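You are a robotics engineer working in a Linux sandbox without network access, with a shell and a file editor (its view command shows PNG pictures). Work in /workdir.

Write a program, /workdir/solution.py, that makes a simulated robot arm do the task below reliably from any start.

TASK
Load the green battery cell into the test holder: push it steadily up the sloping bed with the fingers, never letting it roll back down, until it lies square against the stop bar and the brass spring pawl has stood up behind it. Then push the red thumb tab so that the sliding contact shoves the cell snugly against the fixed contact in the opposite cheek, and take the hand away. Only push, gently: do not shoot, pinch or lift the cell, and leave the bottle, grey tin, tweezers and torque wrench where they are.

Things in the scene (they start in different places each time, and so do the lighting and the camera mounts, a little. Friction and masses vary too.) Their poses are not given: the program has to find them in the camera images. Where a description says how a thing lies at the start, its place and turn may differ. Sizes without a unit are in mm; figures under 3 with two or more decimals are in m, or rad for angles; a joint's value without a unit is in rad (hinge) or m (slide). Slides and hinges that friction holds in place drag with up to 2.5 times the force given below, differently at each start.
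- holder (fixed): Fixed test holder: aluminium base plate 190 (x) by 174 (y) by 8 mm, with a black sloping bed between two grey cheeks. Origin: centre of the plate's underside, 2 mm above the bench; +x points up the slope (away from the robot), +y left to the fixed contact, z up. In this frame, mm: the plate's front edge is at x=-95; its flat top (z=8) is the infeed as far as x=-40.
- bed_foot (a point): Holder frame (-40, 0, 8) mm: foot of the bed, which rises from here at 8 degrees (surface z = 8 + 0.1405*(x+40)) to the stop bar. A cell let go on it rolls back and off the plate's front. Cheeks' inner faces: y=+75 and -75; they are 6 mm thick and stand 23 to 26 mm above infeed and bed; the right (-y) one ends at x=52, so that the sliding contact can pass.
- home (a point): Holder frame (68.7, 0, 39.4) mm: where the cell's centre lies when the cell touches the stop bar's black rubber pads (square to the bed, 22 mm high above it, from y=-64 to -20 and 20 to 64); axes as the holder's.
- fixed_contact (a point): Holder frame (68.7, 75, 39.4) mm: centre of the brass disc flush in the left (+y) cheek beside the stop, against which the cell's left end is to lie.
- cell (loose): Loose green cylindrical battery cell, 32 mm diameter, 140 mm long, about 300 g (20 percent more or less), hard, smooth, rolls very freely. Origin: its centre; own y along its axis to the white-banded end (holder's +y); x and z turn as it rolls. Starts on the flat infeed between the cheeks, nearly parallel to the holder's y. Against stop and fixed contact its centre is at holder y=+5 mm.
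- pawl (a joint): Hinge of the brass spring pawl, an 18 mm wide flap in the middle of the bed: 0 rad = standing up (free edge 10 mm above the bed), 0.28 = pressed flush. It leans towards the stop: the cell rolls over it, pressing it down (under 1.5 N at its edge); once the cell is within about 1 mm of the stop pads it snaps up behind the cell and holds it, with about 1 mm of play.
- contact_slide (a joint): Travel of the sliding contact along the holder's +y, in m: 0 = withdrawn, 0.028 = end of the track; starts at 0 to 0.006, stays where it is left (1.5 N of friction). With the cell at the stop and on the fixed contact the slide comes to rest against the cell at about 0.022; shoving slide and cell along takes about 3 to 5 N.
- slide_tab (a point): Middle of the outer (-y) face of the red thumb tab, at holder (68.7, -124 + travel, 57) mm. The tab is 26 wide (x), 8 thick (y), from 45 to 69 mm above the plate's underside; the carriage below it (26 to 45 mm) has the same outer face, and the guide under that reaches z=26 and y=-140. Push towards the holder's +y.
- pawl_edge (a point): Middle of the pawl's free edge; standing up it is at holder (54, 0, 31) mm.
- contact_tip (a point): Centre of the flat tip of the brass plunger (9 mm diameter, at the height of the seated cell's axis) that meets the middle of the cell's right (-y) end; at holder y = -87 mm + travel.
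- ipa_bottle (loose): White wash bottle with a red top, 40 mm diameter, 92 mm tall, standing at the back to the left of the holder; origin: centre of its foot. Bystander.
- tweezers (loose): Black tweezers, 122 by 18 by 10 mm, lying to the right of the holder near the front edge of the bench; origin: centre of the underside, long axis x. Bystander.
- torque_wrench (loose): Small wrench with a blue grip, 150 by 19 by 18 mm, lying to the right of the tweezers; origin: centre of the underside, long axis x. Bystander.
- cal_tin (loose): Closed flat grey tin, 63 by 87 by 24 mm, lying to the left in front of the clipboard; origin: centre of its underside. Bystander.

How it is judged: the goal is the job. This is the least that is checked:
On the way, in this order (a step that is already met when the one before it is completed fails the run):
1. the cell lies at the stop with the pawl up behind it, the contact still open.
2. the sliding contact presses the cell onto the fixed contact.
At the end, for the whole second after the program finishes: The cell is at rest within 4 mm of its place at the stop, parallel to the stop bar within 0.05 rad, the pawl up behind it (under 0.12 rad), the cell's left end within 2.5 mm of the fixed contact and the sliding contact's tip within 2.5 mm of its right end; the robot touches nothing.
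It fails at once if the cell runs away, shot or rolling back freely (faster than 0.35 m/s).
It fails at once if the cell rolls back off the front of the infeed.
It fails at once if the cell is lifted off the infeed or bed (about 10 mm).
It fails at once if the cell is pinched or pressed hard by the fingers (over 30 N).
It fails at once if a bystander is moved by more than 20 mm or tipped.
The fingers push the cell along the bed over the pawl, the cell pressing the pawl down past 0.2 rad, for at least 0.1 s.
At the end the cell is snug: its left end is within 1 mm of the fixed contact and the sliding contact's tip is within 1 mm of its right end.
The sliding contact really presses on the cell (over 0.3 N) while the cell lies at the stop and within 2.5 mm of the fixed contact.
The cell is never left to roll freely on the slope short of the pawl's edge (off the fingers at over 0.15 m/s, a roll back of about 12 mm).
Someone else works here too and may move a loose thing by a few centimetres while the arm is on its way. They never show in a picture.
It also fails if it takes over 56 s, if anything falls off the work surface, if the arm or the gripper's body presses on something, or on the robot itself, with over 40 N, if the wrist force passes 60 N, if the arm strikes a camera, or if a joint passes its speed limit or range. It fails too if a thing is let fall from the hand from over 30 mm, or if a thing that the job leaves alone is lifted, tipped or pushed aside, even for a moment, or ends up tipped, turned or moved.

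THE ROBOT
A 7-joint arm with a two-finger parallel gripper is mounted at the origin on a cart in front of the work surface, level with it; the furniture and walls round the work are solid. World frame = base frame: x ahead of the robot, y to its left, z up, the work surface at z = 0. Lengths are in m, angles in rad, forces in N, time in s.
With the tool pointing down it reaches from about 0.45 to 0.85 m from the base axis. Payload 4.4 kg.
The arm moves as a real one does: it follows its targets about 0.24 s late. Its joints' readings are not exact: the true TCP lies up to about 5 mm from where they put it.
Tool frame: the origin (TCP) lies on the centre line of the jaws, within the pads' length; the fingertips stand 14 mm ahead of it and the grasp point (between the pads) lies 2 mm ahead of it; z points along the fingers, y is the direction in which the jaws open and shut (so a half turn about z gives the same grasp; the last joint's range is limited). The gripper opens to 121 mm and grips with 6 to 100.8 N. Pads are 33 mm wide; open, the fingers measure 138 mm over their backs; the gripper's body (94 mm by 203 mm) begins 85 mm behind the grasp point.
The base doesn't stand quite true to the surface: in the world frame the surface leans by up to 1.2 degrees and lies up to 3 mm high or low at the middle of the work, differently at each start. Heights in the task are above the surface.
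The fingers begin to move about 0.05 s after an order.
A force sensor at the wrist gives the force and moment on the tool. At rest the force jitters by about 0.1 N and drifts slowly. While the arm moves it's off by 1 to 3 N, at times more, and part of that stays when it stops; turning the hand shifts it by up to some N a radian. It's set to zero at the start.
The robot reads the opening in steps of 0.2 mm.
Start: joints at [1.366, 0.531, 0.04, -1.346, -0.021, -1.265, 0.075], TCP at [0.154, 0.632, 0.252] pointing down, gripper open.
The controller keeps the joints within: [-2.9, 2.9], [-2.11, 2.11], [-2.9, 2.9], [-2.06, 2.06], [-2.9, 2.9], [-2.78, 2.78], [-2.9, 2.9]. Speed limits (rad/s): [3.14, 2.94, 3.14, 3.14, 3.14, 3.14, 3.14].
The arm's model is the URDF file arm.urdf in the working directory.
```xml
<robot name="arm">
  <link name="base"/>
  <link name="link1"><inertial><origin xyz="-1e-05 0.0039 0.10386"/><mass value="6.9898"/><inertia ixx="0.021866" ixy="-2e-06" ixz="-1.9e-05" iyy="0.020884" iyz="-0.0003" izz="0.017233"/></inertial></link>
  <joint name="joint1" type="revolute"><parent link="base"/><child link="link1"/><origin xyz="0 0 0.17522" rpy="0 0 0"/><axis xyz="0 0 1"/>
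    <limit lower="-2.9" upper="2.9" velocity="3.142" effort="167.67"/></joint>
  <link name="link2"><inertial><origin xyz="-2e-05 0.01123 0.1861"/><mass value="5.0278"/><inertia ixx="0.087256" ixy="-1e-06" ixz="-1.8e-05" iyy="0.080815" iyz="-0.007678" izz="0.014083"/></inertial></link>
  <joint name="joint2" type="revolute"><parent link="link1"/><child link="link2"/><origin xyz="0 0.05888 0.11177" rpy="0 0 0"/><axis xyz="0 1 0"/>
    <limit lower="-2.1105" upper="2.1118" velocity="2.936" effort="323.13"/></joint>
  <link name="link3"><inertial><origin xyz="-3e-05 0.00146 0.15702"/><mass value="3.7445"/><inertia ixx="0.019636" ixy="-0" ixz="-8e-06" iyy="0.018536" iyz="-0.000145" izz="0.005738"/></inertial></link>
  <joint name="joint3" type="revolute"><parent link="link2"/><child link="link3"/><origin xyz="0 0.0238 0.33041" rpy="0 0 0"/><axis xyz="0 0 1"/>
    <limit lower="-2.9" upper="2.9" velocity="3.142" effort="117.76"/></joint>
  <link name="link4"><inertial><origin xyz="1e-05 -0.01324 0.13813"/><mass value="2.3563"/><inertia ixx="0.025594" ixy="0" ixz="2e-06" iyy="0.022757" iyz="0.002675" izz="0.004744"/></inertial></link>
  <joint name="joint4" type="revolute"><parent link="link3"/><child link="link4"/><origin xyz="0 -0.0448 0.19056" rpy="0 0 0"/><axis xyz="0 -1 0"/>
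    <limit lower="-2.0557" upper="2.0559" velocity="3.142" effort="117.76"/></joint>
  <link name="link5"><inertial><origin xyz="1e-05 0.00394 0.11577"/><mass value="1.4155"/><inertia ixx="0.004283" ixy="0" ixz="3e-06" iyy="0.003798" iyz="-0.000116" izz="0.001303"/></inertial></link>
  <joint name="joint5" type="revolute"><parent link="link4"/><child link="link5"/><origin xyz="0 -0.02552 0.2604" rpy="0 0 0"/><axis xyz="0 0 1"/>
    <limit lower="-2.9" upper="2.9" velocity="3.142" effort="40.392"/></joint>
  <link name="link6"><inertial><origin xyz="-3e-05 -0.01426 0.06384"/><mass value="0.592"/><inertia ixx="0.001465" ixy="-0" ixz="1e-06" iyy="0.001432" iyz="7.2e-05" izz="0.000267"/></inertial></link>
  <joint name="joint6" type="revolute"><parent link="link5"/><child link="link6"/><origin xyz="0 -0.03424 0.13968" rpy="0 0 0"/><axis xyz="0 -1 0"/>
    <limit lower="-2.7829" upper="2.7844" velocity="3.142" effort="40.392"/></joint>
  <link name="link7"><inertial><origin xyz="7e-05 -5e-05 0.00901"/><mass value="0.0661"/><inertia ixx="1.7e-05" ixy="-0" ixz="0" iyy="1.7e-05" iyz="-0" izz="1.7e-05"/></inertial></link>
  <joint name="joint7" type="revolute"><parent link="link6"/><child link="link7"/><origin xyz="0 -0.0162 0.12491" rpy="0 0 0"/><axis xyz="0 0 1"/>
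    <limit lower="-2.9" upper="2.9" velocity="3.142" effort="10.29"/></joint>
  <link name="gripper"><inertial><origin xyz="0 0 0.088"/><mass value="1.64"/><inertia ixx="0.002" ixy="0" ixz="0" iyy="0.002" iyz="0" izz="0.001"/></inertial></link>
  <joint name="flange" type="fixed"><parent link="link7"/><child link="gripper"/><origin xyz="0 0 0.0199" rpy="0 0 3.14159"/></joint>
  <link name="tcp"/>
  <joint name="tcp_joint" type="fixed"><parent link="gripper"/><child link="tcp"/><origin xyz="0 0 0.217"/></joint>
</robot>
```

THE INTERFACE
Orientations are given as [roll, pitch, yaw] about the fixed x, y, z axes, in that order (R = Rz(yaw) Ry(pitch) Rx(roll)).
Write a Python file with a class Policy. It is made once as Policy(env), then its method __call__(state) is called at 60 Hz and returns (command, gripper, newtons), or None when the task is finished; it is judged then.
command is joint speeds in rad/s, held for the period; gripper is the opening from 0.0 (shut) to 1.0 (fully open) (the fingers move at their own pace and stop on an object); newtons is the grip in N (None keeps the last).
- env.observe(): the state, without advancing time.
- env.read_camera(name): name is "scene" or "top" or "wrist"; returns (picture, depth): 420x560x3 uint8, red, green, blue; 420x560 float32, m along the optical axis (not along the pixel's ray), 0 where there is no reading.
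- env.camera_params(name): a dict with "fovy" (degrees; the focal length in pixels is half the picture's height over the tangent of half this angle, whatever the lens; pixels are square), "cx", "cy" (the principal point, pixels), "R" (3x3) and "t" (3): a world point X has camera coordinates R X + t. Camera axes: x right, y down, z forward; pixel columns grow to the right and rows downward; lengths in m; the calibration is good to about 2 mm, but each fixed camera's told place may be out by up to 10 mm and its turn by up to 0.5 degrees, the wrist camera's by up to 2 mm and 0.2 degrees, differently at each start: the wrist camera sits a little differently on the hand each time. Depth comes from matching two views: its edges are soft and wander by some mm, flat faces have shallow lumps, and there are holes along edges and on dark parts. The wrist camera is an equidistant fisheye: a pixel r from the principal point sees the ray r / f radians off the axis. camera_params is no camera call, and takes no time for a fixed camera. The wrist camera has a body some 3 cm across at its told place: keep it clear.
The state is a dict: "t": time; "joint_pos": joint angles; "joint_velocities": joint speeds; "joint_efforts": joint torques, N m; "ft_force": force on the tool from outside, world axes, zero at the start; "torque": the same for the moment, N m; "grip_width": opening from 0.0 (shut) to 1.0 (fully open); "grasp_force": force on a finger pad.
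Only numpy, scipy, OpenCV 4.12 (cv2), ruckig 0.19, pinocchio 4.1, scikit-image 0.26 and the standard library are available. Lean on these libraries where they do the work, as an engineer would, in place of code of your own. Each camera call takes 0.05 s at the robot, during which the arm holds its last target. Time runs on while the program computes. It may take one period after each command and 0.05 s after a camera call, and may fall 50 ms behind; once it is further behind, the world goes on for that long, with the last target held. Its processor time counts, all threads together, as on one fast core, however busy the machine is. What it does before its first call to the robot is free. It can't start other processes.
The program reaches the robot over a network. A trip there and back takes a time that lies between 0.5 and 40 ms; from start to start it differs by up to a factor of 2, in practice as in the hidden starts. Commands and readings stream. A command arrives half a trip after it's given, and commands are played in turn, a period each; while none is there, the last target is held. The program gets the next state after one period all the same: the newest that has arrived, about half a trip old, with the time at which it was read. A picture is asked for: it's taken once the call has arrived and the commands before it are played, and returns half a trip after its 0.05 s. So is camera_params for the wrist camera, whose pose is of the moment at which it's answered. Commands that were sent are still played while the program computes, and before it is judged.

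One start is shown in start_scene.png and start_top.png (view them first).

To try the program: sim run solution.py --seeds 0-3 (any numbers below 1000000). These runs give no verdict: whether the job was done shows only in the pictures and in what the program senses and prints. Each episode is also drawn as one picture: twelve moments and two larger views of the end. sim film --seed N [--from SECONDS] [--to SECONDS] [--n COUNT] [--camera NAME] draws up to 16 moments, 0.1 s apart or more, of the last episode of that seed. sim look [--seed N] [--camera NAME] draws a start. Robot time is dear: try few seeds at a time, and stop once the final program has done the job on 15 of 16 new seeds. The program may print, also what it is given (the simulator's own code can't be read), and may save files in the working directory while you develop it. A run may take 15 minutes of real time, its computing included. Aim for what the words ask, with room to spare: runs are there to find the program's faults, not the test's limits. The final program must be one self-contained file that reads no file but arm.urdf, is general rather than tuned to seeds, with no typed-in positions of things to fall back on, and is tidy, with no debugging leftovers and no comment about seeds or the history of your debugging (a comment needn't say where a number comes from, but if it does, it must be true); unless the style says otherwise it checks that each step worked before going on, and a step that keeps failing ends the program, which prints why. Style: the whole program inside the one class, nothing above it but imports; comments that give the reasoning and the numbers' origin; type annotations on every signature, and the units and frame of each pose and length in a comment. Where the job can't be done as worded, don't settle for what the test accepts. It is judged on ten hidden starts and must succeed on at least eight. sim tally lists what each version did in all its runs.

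View /workdir/start_scene.png

View /workdir/start_top.png

```bash
cd /workdir; ls -la; cat arm.urdf; sim --help; sim run --help; sim film --help; sim look --help; nproc; python3 --version
```

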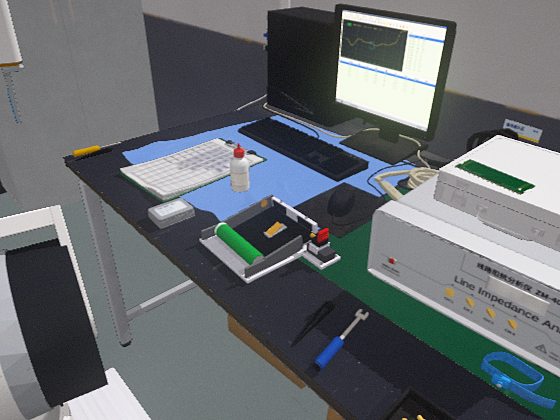

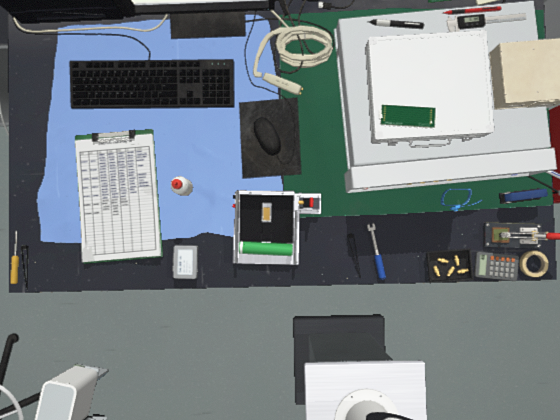

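```text
total 760
drwxr-xr-x  3 agent agent   4096 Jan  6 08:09 .
drwxr-xr-x 23 root  root    4096 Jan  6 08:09 ..
-rw-r--r--  1 agent agent   3484 Jan  1  1970 arm.urdf
drwxr-xr-x  2 agent agent   4096 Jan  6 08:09 pics
-rw-r--r--  1 agent agent 433677 Jan  1  1970 start_scene.png
-rw-r--r--  1 agent agent 323882 Jan  1  1970 start_top.png
<robot name="arm">
  <link name="base"/>
  <link name="link1"><inertial><origin xyz="-1e-05 0.0039 0.10386"/><mass value="6.9898"/><inertia ixx="0.021866" ixy="-2e-06" ixz="-1.9e-05" iyy="0.020884" iyz="-0.0003" izz="0.017233"/></inertial></link>
  <joint name="joint1" type="revolute"><parent link="base"/><child link="link1"/><origin xyz="0 0 0.17522" rpy="0 0 0"/><axis xyz="0 0 1"/>
    <limit lower="-2.9" upper="2.9" velocity="3.142" effort="167.67"/></joint>
  <link name="link2"><inertial><origin xyz="-2e-05 0.01123 0.1861"/><mass value="5.0278"/><inertia ixx="0.087256" ixy="-1e-06" ixz="-1.8e-05" iyy="0.080815" iyz="-0.007678" izz="0.014083"/></inertial></link>
  <joint name="joint2" type="revolute"><parent link="link1"/><child link="link2"/><origin xyz="0 0.05888 0.11177" rpy="0 0 0"/><axis xyz="0 1 0"/>
    <limit lower="-2.1105" upper="2.1118" velocity="2.936" effort="323.13"/></joint>
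  <link name="link3"><inertial><origin xyz="-3e-05 0.00146 0.15702"/><mass value="3.7445"/><inertia ixx="0.019636" ixy="-0" ixz="-8e-06" iyy="0.018536" iyz="-0.000145" izz="0.005738"/></inertial></link>
  <joint name="joint3" type="revolute"><parent link="link2"/><child link="link3"/><origin xyz="0 0.0238 0.33041" rpy="0 0 0"/><axis xyz="0 0 1"/>
    <limit lower="-2.9" upper="2.9" velocity="3.142" effort="117.76"/></joint>
  <link name="link4"><inertial><origin xyz="1e-05 -0.01324 0.13813"/><mass value="2.3563"/><inertia ixx="0.025594" ixy="0" ixz="2e-06" iyy="0.022757" iyz="0.002675" izz="0.004744"/></inertial></link>
  <joint name="joint4" type="revolute"><parent link="link3"/><child link="link4"/><origin xyz="0 -0.0448 0.19056" rpy="0 0 0"/><axis xyz="0 -1 0"/>
    <limit lower="-2.0557" upper="2.0559" velocity="3.142" effort="117.76"/></joint>
  <link name="link5"><inertial><origin xyz="1e-05 0.00394 0.11577"/><mass value="1.4155"/><inertia ixx="0.004283" ixy="0" ixz="3e-06" iyy="0.003798" iyz="-0.000116" izz="0.001303"/></inertial></link>
  <joint name="joint5" type="revolute"><parent link="link4"/><child link="link5"/><origin xyz="0 -0.02552 0.2604" rpy="0 0 0"/><axis xyz="0 0 1"/>
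    <limit lower="-2.9" upper="2.9" velocity="3.142" effort="40.392"/></joint>
  <link name="link6"><inertial><origin xyz="-3e-05 -0.01426 0.06384"/><mass value="0.592"/><inertia ixx="0.001465" ixy="-0" ixz="1e-06" iyy="0.001432" iyz="7.2e-05" izz="0.000267"/></inertial></link>
  <joint name="joint6" type="revolute"><parent link="link5"/><child link="link6"/><origin xyz="0 -0.03424 0.13968" rpy="0 0 0"/><axis xyz="0 -1 0"/>
    <limit lower="-2.7829" upper="2.7844" velocity="3.142" effort="40.392"/></joint>
  <link name="link7"><inertial><origin xyz="7e-05 -5e-05 0.00901"/><mass value="0.0661"/><inertia ixx="1.7e-05" ixy="-0" ixz="0" iyy="1.7e-05" iyz="-0" izz="1.7e-05"/></inertial></link>
  <joint name="joint7" type="revolute"><parent link="link6"/><child link="link7"/><origin xyz="0 -0.0162 0.12491" rpy="0 0 0"/><axis xyz="0 0 1"/>
    <limit lower="-2.9" upper="2.9" velocity="3.142" effort="10.29"/></joint>
  <link name="gripper"><inertial><origin xyz="0 0 0.088"/><mass value="1.64"/><inertia ixx="0.002" ixy="0" ixz="0" iyy="0.002" iyz="0" izz="0.001"/></inertial></link>
  <joint name="flange" type="fixed"><parent link="link7"/><child link="gripper"/><origin xyz="0 0 0.0199" rpy="0 0 3.14159"/></joint>
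  <link name="tcp"/>
  <joint name="tcp_joint" type="fixed"><parent link="gripper"/><child link="tcp"/><origin xyz="0 0 0.217"/></joint>
</robot>usage: sim [-h] {run,look,film,tally} ...

positional arguments:
  {run,look,film,tally}

options:
  -h, --help            show this help message and exit
usage: sim run [-h] [--seeds SEEDS] [--film] program

positional arguments:
  program

options:
  -h, --help     show this help message and exit
  --seeds SEEDS
  --film
usage: sim film [-h] [--seed SEED] [--from START] [--to STOP] [--n N]
                [--camera CAMERA]

options:
  -h, --help       show this help message and exit
  --seed SEED
  --from START
  --to STOP
  --n N
  --camera CAMERA
usage: sim look [-h] [--seed SEED] [--camera CAMERA]

options:
  -h, --help       show this help message and exit
  --seed SEED
  --camera CAMERA
4
Python 3.13.15
```

```bash
cd /workdir; mkdir -p data; cat > probe0.py <<'E'
import numpy as np, pickle, time, os
class Policy:
    def __init__(self, env):
        self.env=env
        d={}
        for n in ("scene","top","wrist"):
            p=env.camera_params(n); im,dp=env.read_camera(n); d[n]=(im,dp,p); print(n,p)
        d['s']=env.observe(); print(d['s'])
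        k=len(os.listdir('data'))
        pickle.dump(d,open(f'data/p0_{k}.pkl','wb'))
    def __call__(self,s): return None
E
sim run probe0.py --seeds 0-3; ls data pics; sim look --seed 0 --camera wrist
```

```text
seed 0: ran (1.48 s)
  peaks (forces smoothed over 0.04 s; joint_speed as a share of its limit): {'wrist_N': 0.03, 'joint_speed': 0.0}
  printed:
    scene {'fovy': 49.3216118576007, 'cx': 285.99412831596214, 'cy': 210.7006530575167, 'R': array([[ 0.73569027, -0.67620226, -0.03886297],
           [-0.39066385, -0.37676089, -0.83990058],
           [ 0.55330062,  0.63308905, -0.54134709]]), 't': array([-0.25980379,  0.34025493,  0.5518852 ])}
    top {'fovy': 44.37315728069564, 'cx': 280.22724933664574, 'cy': 212.32897812992366, 'R': array([[-1.55942582e-04, -9.99950349e-01, -9.96368618e-03],
           [-9.98850631e-01,  6.33326332e-04, -4.79271960e-02],
           [ 4.79311267e-02,  9.94476033e-03, -9.98801136e-01]]), 't': array([0.22611143, 0.56423724, 1.35607066])}
    wrist {'fovy': 61.05590574701055, 'cx': 278.0415088944327, 'cy': 203.68196980576184, 'R': array([[ 0.97166722, -0.23635097, -0.00102119],
           [-0.2292141 , -0.94336301,  0.23984813],
           [-0.05765169, -0.23281849, -0.97080989]]), 't': array([0.00140194, 0.60002723, 0.61009871])}
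    {'t': 0.1833, 'joint_pos': array([ 1.36630142,  0.53189111,  0.04036439, -1.34648783, -0.02128207,
           -1.26499607,  0.07539336]), 'joint_velocities': array([-0.001879  ,  0.00146803, -0.00063227,  0.00136865,  0.00151518,
           -0.00102128, -0.00053585]), 'joint_efforts': array([-6.93511828e-02, -4.68663460e+01, -2.22107224e+00,  1.66408063e+01,
           -1.03348316e+00, -2.69542800e-02,  1.47956027e-04]), 'ft_force': array([0.0980452 , 0.14367008, 0.00219009]), 'torque': array([ 0.0054384 , -0.00709855,  0.00375465]), 'grasp_force': 0.0, 'grip_width': 1.0001981505944517}
seed 1: ran (1.48 s)
  peaks (forces smoothed over 0.04 s; joint_speed as a share of its limit): {'wrist_N': 0.04, 'joint_speed': 0.0}
  printed:
    scene {'fovy': 49.3216118576007, 'cx': 285.99412831596214, 'cy': 210.7006530575167, 'R': array([[ 0.73961155, -0.67285492, -0.01552456],
           [-0.38234835, -0.40107616, -0.83243477],
           [ 0.5538813 ,  0.62161417, -0.55390553]]), 't': array([-0.27407939,  0.35695349,  0.52927899])}
    top {'fovy': 44.37315728069564, 'cx': 280.22724933664574, 'cy': 212.32897812992366, 'R': array([[-0.01909914, -0.9998056 ,  0.00489751],
           [-0.99978943,  0.01906161, -0.00759923],
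           [ 0.0075044 , -0.00504162, -0.99995913]]), 't': array([0.22306231, 0.52186022, 1.3710652 ])}
    wrist {'fovy': 61.05590574701055, 'cx': 278.0415088944327, 'cy': 203.68196980576184, 'R': array([[ 0.97167002, -0.23633906, -0.00110257],
           [-0.22926054, -0.94368072,  0.23855042],
           [-0.05741925, -0.23153952, -0.97112949]]), 't': array([0.00145448, 0.60072516, 0.61009456])}
    {'t': 0.1833, 'joint_pos': array([ 1.36631773,  0.53120756,  0.04037306, -1.34581362, -0.02126636,
           -1.26500542,  0.07539903]), 'joint_velocities': array([-0.00257115,  0.00062916, -0.00069097,  0.000853  , -0.00018951,
            0.00027877,  0.0001932 ]), 'joint_efforts': array([-8.00150354e-01, -4.97594797e+01, -2.42257363e+00,  1.82082871e+01,
           -1.06000813e+00,  1.36988960e-02, -7.00635823e-03]), 'ft_force': array([0.06889029, 0.09083481, 0.07503412]), 'torque': array([0.00824258, 0.00371874, 0.0067805 ]), 'grasp_force': 0.0, 'grip_width': 1.0001981505944517}
seed 2: ran (1.48 s)
  peaks (forces smoothed over 0.04 s; joint_speed as a share of its limit): {'wrist_N': 0.04, 'joint_speed': 0.0}
  printed:
    scene {'fovy': 49.3216118576007, 'cx': 285.99412831596214, 'cy': 210.7006530575167, 'R': array([[ 0.74349085, -0.66871997, -0.00591277],
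           [-0.3662325 , -0.39975198, -0.84028097],
           [ 0.55954902,  0.62690666, -0.54211893]]), 't': array([-0.26894139,  0.32645394,  0.55221837])}
    top {'fovy': 44.37315728069564, 'cx': 280.22724933664574, 'cy': 212.32897812992366, 'R': array([[-0.0300262 , -0.99936304, -0.01928566],
           [-0.99821692,  0.03097642, -0.05102386],
           [ 0.05158876,  0.01771922, -0.99851121]]), 't': array([0.2308644 , 0.54280454, 1.37553164])}
    wrist {'fovy': 61.05590574701055, 'cx': 278.0415088944327, 'cy': 203.68196980576184, 'R': array([[ 0.97166607, -0.23635559, -0.00104236],
           [-0.22925342, -0.94352364,  0.23917777],
           [-0.05751449, -0.23216196, -0.97097524]]), 't': array([0.00140925, 0.60022381, 0.61014163])}
    {'t': 0.1833, 'joint_pos': array([ 1.36629913,  0.5312101 ,  0.04036223, -1.34648146, -0.02126879,
           -1.26499849,  0.07539767]), 'joint_velocities': array([0.00327799, 0.001013  , 0.00227691, 0.00094168, 0.00235393,
           0.00020768, 0.00145583]), 'joint_efforts': array([ 9.91160292e-02, -5.05125803e+01, -2.17304336e+00,  1.66059562e+01,
           -1.00752848e+00, -6.89529767e-02,  2.05765446e-02]), 'ft_force': array([-0.12059609, -0.20191088,  0.17268243]), 'torque': array([ 0.0023749 ,  0.00103688, -0.00793954]), 'grasp_force': 0.0, 'grip_width': 1.0001981505944517}
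seed 3: ran (1.48 s)
  peaks (forces smoothed over 0.04 s; joint_speed as a share of its limit): {'wrist_N': 0.03, 'joint_speed': 0.0}
  printed:
    scene {'fovy': 49.3216118576007, 'cx': 285.99412831596214, 'cy': 210.7006530575167, 'R': array([[ 0.76573799, -0.6421708 ,  0.03552457],
           [-0.31872732, -0.42687304, -0.84628146],
           [ 0.55862172,  0.63670721, -0.53155028]]), 't': array([-0.27233739,  0.32568502,  0.53779192])}
    top {'fovy': 44.37315728069564, 'cx': 280.22724933664574, 'cy': 212.32897812992366, 'R': array([[-0.0122972 , -0.99990256, -0.00660688],
           [-0.99858541,  0.01262229, -0.05165131],
           [ 0.05172967,  0.00596237, -0.99864333]]), 't': array([0.21579712, 0.53872254, 1.36958527])}
    wrist {'fovy': 61.05590574701055, 'cx': 278.0415088944327, 'cy': 203.68196980576184, 'R': array([[ 0.97165627, -0.23639575, -0.00107197],
           [-0.2293234 , -0.94366848,  0.23853841],
           [-0.05740105, -0.23153152, -0.97113247]]), 't': array([0.00143441, 0.60073342, 0.61009054])}
    {'t': 0.1833, 'joint_pos': array([ 1.36627301,  0.53119687,  0.04036106, -1.34581038, -0.02128569,
           -1.26499813,  0.07539385]), 'joint_velocities': array([-5.34433999e-05, -2.04989420e-05,  2.58052584e-03, -1.51375574e-03,
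            3.14291425e-04, -8.88599827e-04, -1.11005219e-03]), 'joint_efforts': array([ 8.87571377e-01, -5.03278793e+01, -1.80187989e+00,  1.80796212e+01,
           -9.28848743e-01, -5.16297864e-02,  3.32734755e-02]), 'ft_force': array([ 0.04880744, -0.27269428,  0.04436037]), 'torque': array([-0.00342921,  0.01007972, -0.00335386]), 'grasp_force': 0.0, 'grip_width': 1.0001981505944517}
4 run
data:
p0_0.pkl
p0_1.pkl
p0_2.pkl
p0_3.pkl

pics:
picture: /workdir/pics/look_1.png
```

View /workdir/pics/look_1.png

```bash
cd /workdir; cat > v0.py <<'E'
import pickle,numpy as np,cv2
rows=[]
for k in range(4):
    d=pickle.load(open(f'data/p0_{k}.pkl','rb'))
    im,dp,p=d['top']
    f=210/np.tan(np.radians(p['fovy'])/2)
    v,u=np.mgrid[:420,:560]
    P=np.stack([(u-p['cx'])/f*dp,(v-p['cy'])/f*dp,dp],-1)
    W=(P-p['t'])@p['R']
    z=np.where(dp>0,W[...,2],-1)
    zc=cv2.applyColorMap(np.clip((z+0.02)/0.1*255,0,255).astype(np.uint8),cv2.COLORMAP_TURBO)
    a=cv2.resize(im[150:300,180:380,::-1],None,fx=2.5,fy=2.5,interpolation=cv2.INTER_CUBIC)
    b=cv2.resize(zc[150:300,180:380],None,fx=2.5,fy=2.5,interpolation=cv2.INTER_NEAREST)
    c=cv2.resize(d['scene'][0][170:320,170:370,::-1],None,fx=2.5,fy=2.5,interpolation=cv2.INTER_CUBIC)
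    rows.append(np.hstack([a,b,c]))
    g=(im[...,1].astype(int)>im[...,0]*1.5+10)&(im[...,1].astype(int)>im[...,2]*1.3+10)&(z>0.02)&(z<0.06)
    print(np.median(W[g],0),g.sum())
cv2.imwrite('pics/v0.png',np.vstack(rows))
import pinocchio as pin
m=pin.buildModelFromUrdf('arm.urdf');da=m.createData()
q=d['s']['joint_pos'];pin.framesForwardKinematics(m,da,q);T=da.oMf[m.getFrameId('tcp')];print(T)
p=d['wrist'][2];C=pin.SE3(p['R'].T,-p['R'].T@p['t']);print(T.inverse()*C)
for n in('scene','top'):
    p=d[n][2];print(n,-p['R'].T@p['t'])
E
python3 v0.py
```

View /workdir/pics/v0.png

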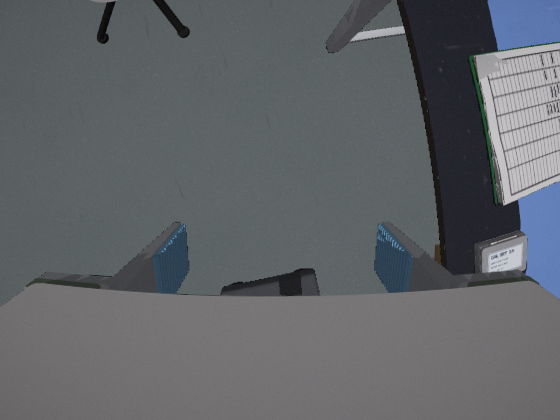

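```text
[0.44315853 0.22368115 0.04299977] 516
[0.43100166 0.24131571 0.03753202] 533
[0.48644978 0.29244291 0.04347941] 553
[0.45235161 0.22622615 0.04576105] 541
  R =
    0.236398     0.971656 -0.000400007
    0.971655    -0.236398  -0.00131224
 -0.00136961 -7.84581e-05    -0.999999
  p = 0.153582 0.631242 0.251764

  R =
 4.95275e-05    -0.971138    -0.238518
           1  0.000272942 -0.000903648
 0.000942668    -0.238518     0.971138
  p =    0.0789178 -0.000999722     -0.19672

scene [ 0.018702   -0.39687764  0.57444502]
top [0.49862598 0.21225706 1.38374012]
```

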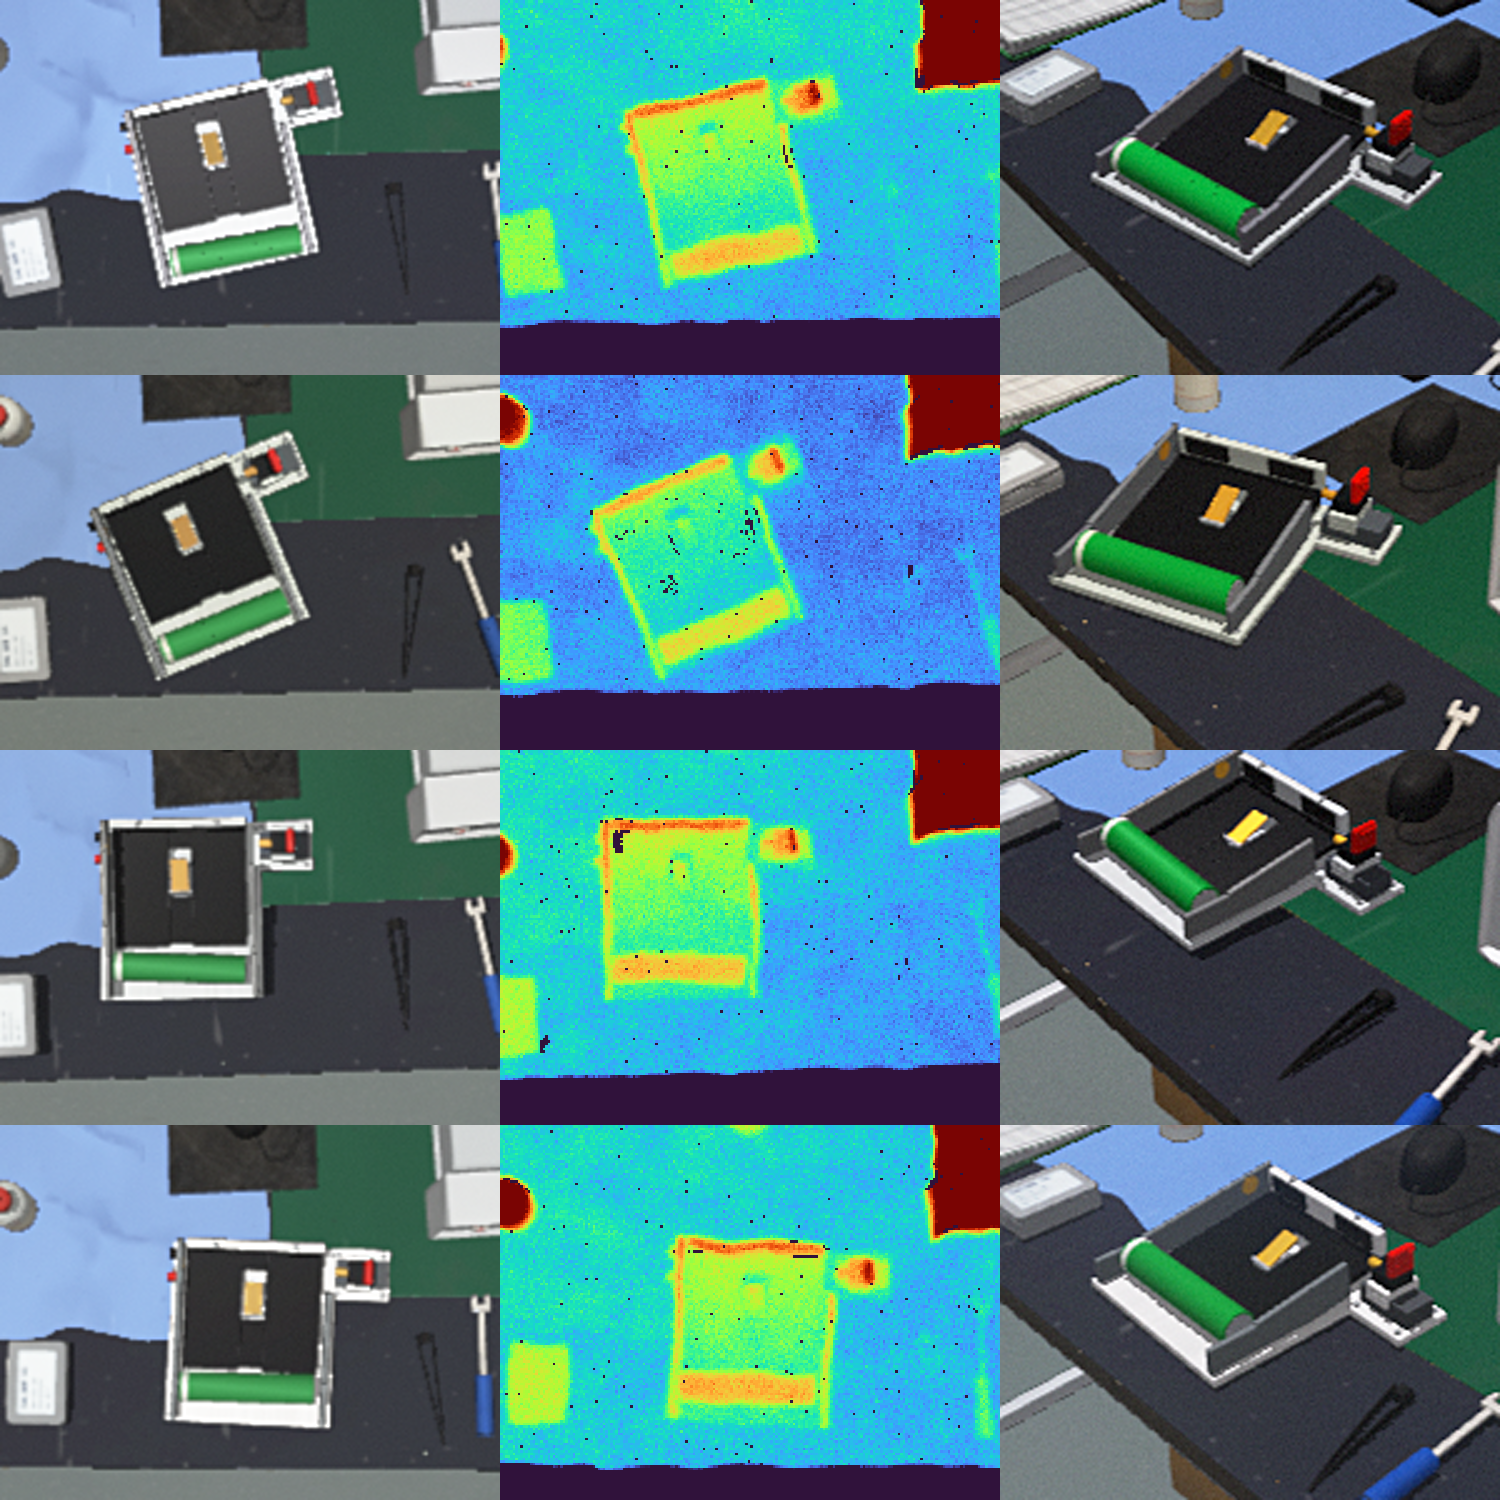

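```bash
cd /workdir; cat > probe1.py <<'E'
import numpy as np, pickle, os, cv2, pinocchio as pin
from scipy.spatial.transform import Rotation as Rot
class Policy:
    def __init__(self, env):
        self.env=env
        self.m=pin.buildModelFromUrdf('arm.urdf');self.d=self.m.createData();self.f=self.m.getFrameId('tcp')
        self.s=env.observe(); self.q=self.s['joint_pos'].copy(); self.g=1.0
        self.shots=[];self.log=[]
        self.gen=self.run()
    def fk(self,q):
        pin.framesForwardKinematics(self.m,self.d,q);return self.d.oMf[self.f].copy()
    def ik(self,T,q):
        q=q.copy()
        for _ in range(30):
            C=self.fk(q);e=np.r_[T.translation-C.translation,pin.log3(T.rotation@C.rotation.T)]
            if np.abs(e).max()<1e-6:break
            J=pin.computeFrameJacobian(self.m,self.d,q,self.f,pin.LOCAL_WORLD_ALIGNED)
            W=np.diag([1,1,.1,1,.3,1,1]);q+=W@J.T@np.linalg.solve(J@W@J.T+1e-6*np.eye(6),e)
        return q
    def move(self,T,dur,joint=False):
        A=self.fk(self.q);n=int(dur*60);w=pin.log3(T.rotation@A.rotation.T)
        q0=self.q.copy()
        if joint:
            q1=q0.copy();q1[0]+=np.arctan2(T.translation[1],T.translation[0])-np.arctan2(A.translation[1],A.translation[0]);q1=self.ik(T,q1)
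        for i in range(1,n+1):
            s=i/n;s=s**3*(10-15*s+6*s*s)
            if joint: yield q0+s*(q1-q0)
            else: yield self.ik(pin.SE3(pin.exp3(w*s)@A.rotation,A.translation+s*(T.translation-A.translation)),self.q)
        for i in range(45): yield self.q
    def shot(self,names):
        d={}
        for n in names:
            im,dp=self.env.read_camera(n);d[n]=(im,dp,self.env.camera_params(n))
        d['s']=self.env.observe();d['q']=self.q.copy();self.shots.append(d);return d
    def run(self):
        im,dp,p=self.shot(['top','scene'])['top']
        f=210/np.tan(np.radians(p['fovy'])/2);v,u=np.mgrid[:420,:560]
        W=(np.stack([(u-p['cx'])/f*dp,(v-p['cy'])/f*dp,dp],-1)-p['t'])@p['R'];z=W[...,2]
        g=(im[...,1].astype(int)>im[...,0]*1.5+10)&(im[...,1].astype(int)>im[...,2]*1.3+10)&(z>0.025)&(z<0.06)
        n,lab,st,_=cv2.connectedComponentsWithStats(g.astype(np.uint8));g=lab==1+np.argmax(st[1:,4])
        P=W[g][:,:2];c=P.mean(0);ax=np.linalg.svd(P-c,full_matrices=False)[2][0];ax*=np.sign(ax[1])
        yaw=np.arctan2(-ax[0],ax[1]);print(c,yaw)
        Rh=Rot.from_euler('z',yaw).as_matrix();o=np.r_[c,0]+Rh@[.07,0,0]
        def T(x,y,z,a=0,pitch=0): return pin.SE3(Rh@Rot.from_euler('z',a).as_matrix()@Rot.from_euler('y',pitch).as_matrix()@np.diag([1,-1,-1.]),o+Rh@[x,y,z])
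        yield from self.move(T(-.04,0,.25),3,True); self.shot(['wrist'])
        yield from self.move(T(-.04,-.02,.13),1.5); self.shot(['wrist','wrist','scene'])
        self.g=.7
        yield from self.move(T(-.14,0,.08),1.5); self.shot(['wrist','scene'])
        yield from self.move(T(-.14,0,.08,0,-.3),1.5); self.shot(['wrist','scene'])
        self.g=0
        yield from self.move(T(.0,-.1,.25,np.pi/2),2.5); self.shot(['wrist','scene','top'])
        if len(os.listdir('data'))==4:
            self.g=.7
            # show the fingers to the scene camera
            for a in (0.85,0.85-np.pi/2):
                yield from self.move(pin.SE3(Rot.from_euler('z',a).as_matrix()@np.diag([1,-1,-1.]),np.array([.42,0.05,.36])),2.5); self.shot(['wrist','scene'])
        print(self.q)
        pickle.dump((self.shots,self.log),open(f'data/p1_{len(os.listdir("data"))-4}.pkl','wb'))
    def __call__(self,s):
        self.s=s
        q=next(self.gen,None)
        if q is None: return None
        self.log.append((s['t'],self.q.copy(),s['joint_pos'],s['ft_force'],s['torque']))
        v=(q-self.q)*60;self.q=q.copy();return v,self.g,20.
E
sim run probe1.py --seeds 0-1; ls data pics
```

```text
seed 0: ran (22.82 s, 0.19 s of it while the program computed)
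  peaks (forces smoothed over 0.04 s; joint_speed as a share of its limit): {'wrist_N': 0.97, 'joint_speed': 0.63}
  printed:
    [0.45319679 0.22642739] -0.02597230594897118
    [ 1.92318573e-01  5.54696370e-02  1.73750492e-02 -1.73014314e+00
     -9.85903881e-04 -1.35598833e+00  9.30676040e-01]
seed 1: ran (22.61 s)
  peaks (forces smoothed over 0.04 s; joint_speed as a share of its limit): {'wrist_N': 1.36, 'joint_speed': 0.51}
  printed:
    [0.43051059 0.2390633 ] 0.3758332567772847
    [ 0.13880542  0.04635736  0.07399035 -1.73954998 -0.00350636 -1.35581325
      0.93426357]
seed 0 drawn, picture: /workdir/pics/film_6_0.png
seed 1 drawn, picture: /workdir/pics/film_6_1.png
2 run
data:
p0_0.pkl
p0_1.pkl
p0_2.pkl
p0_3.pkl
p1_0.pkl
p1_1.pkl

pics:
film_6_0.png
film_6_1.png
look_1.png
v0.png
```

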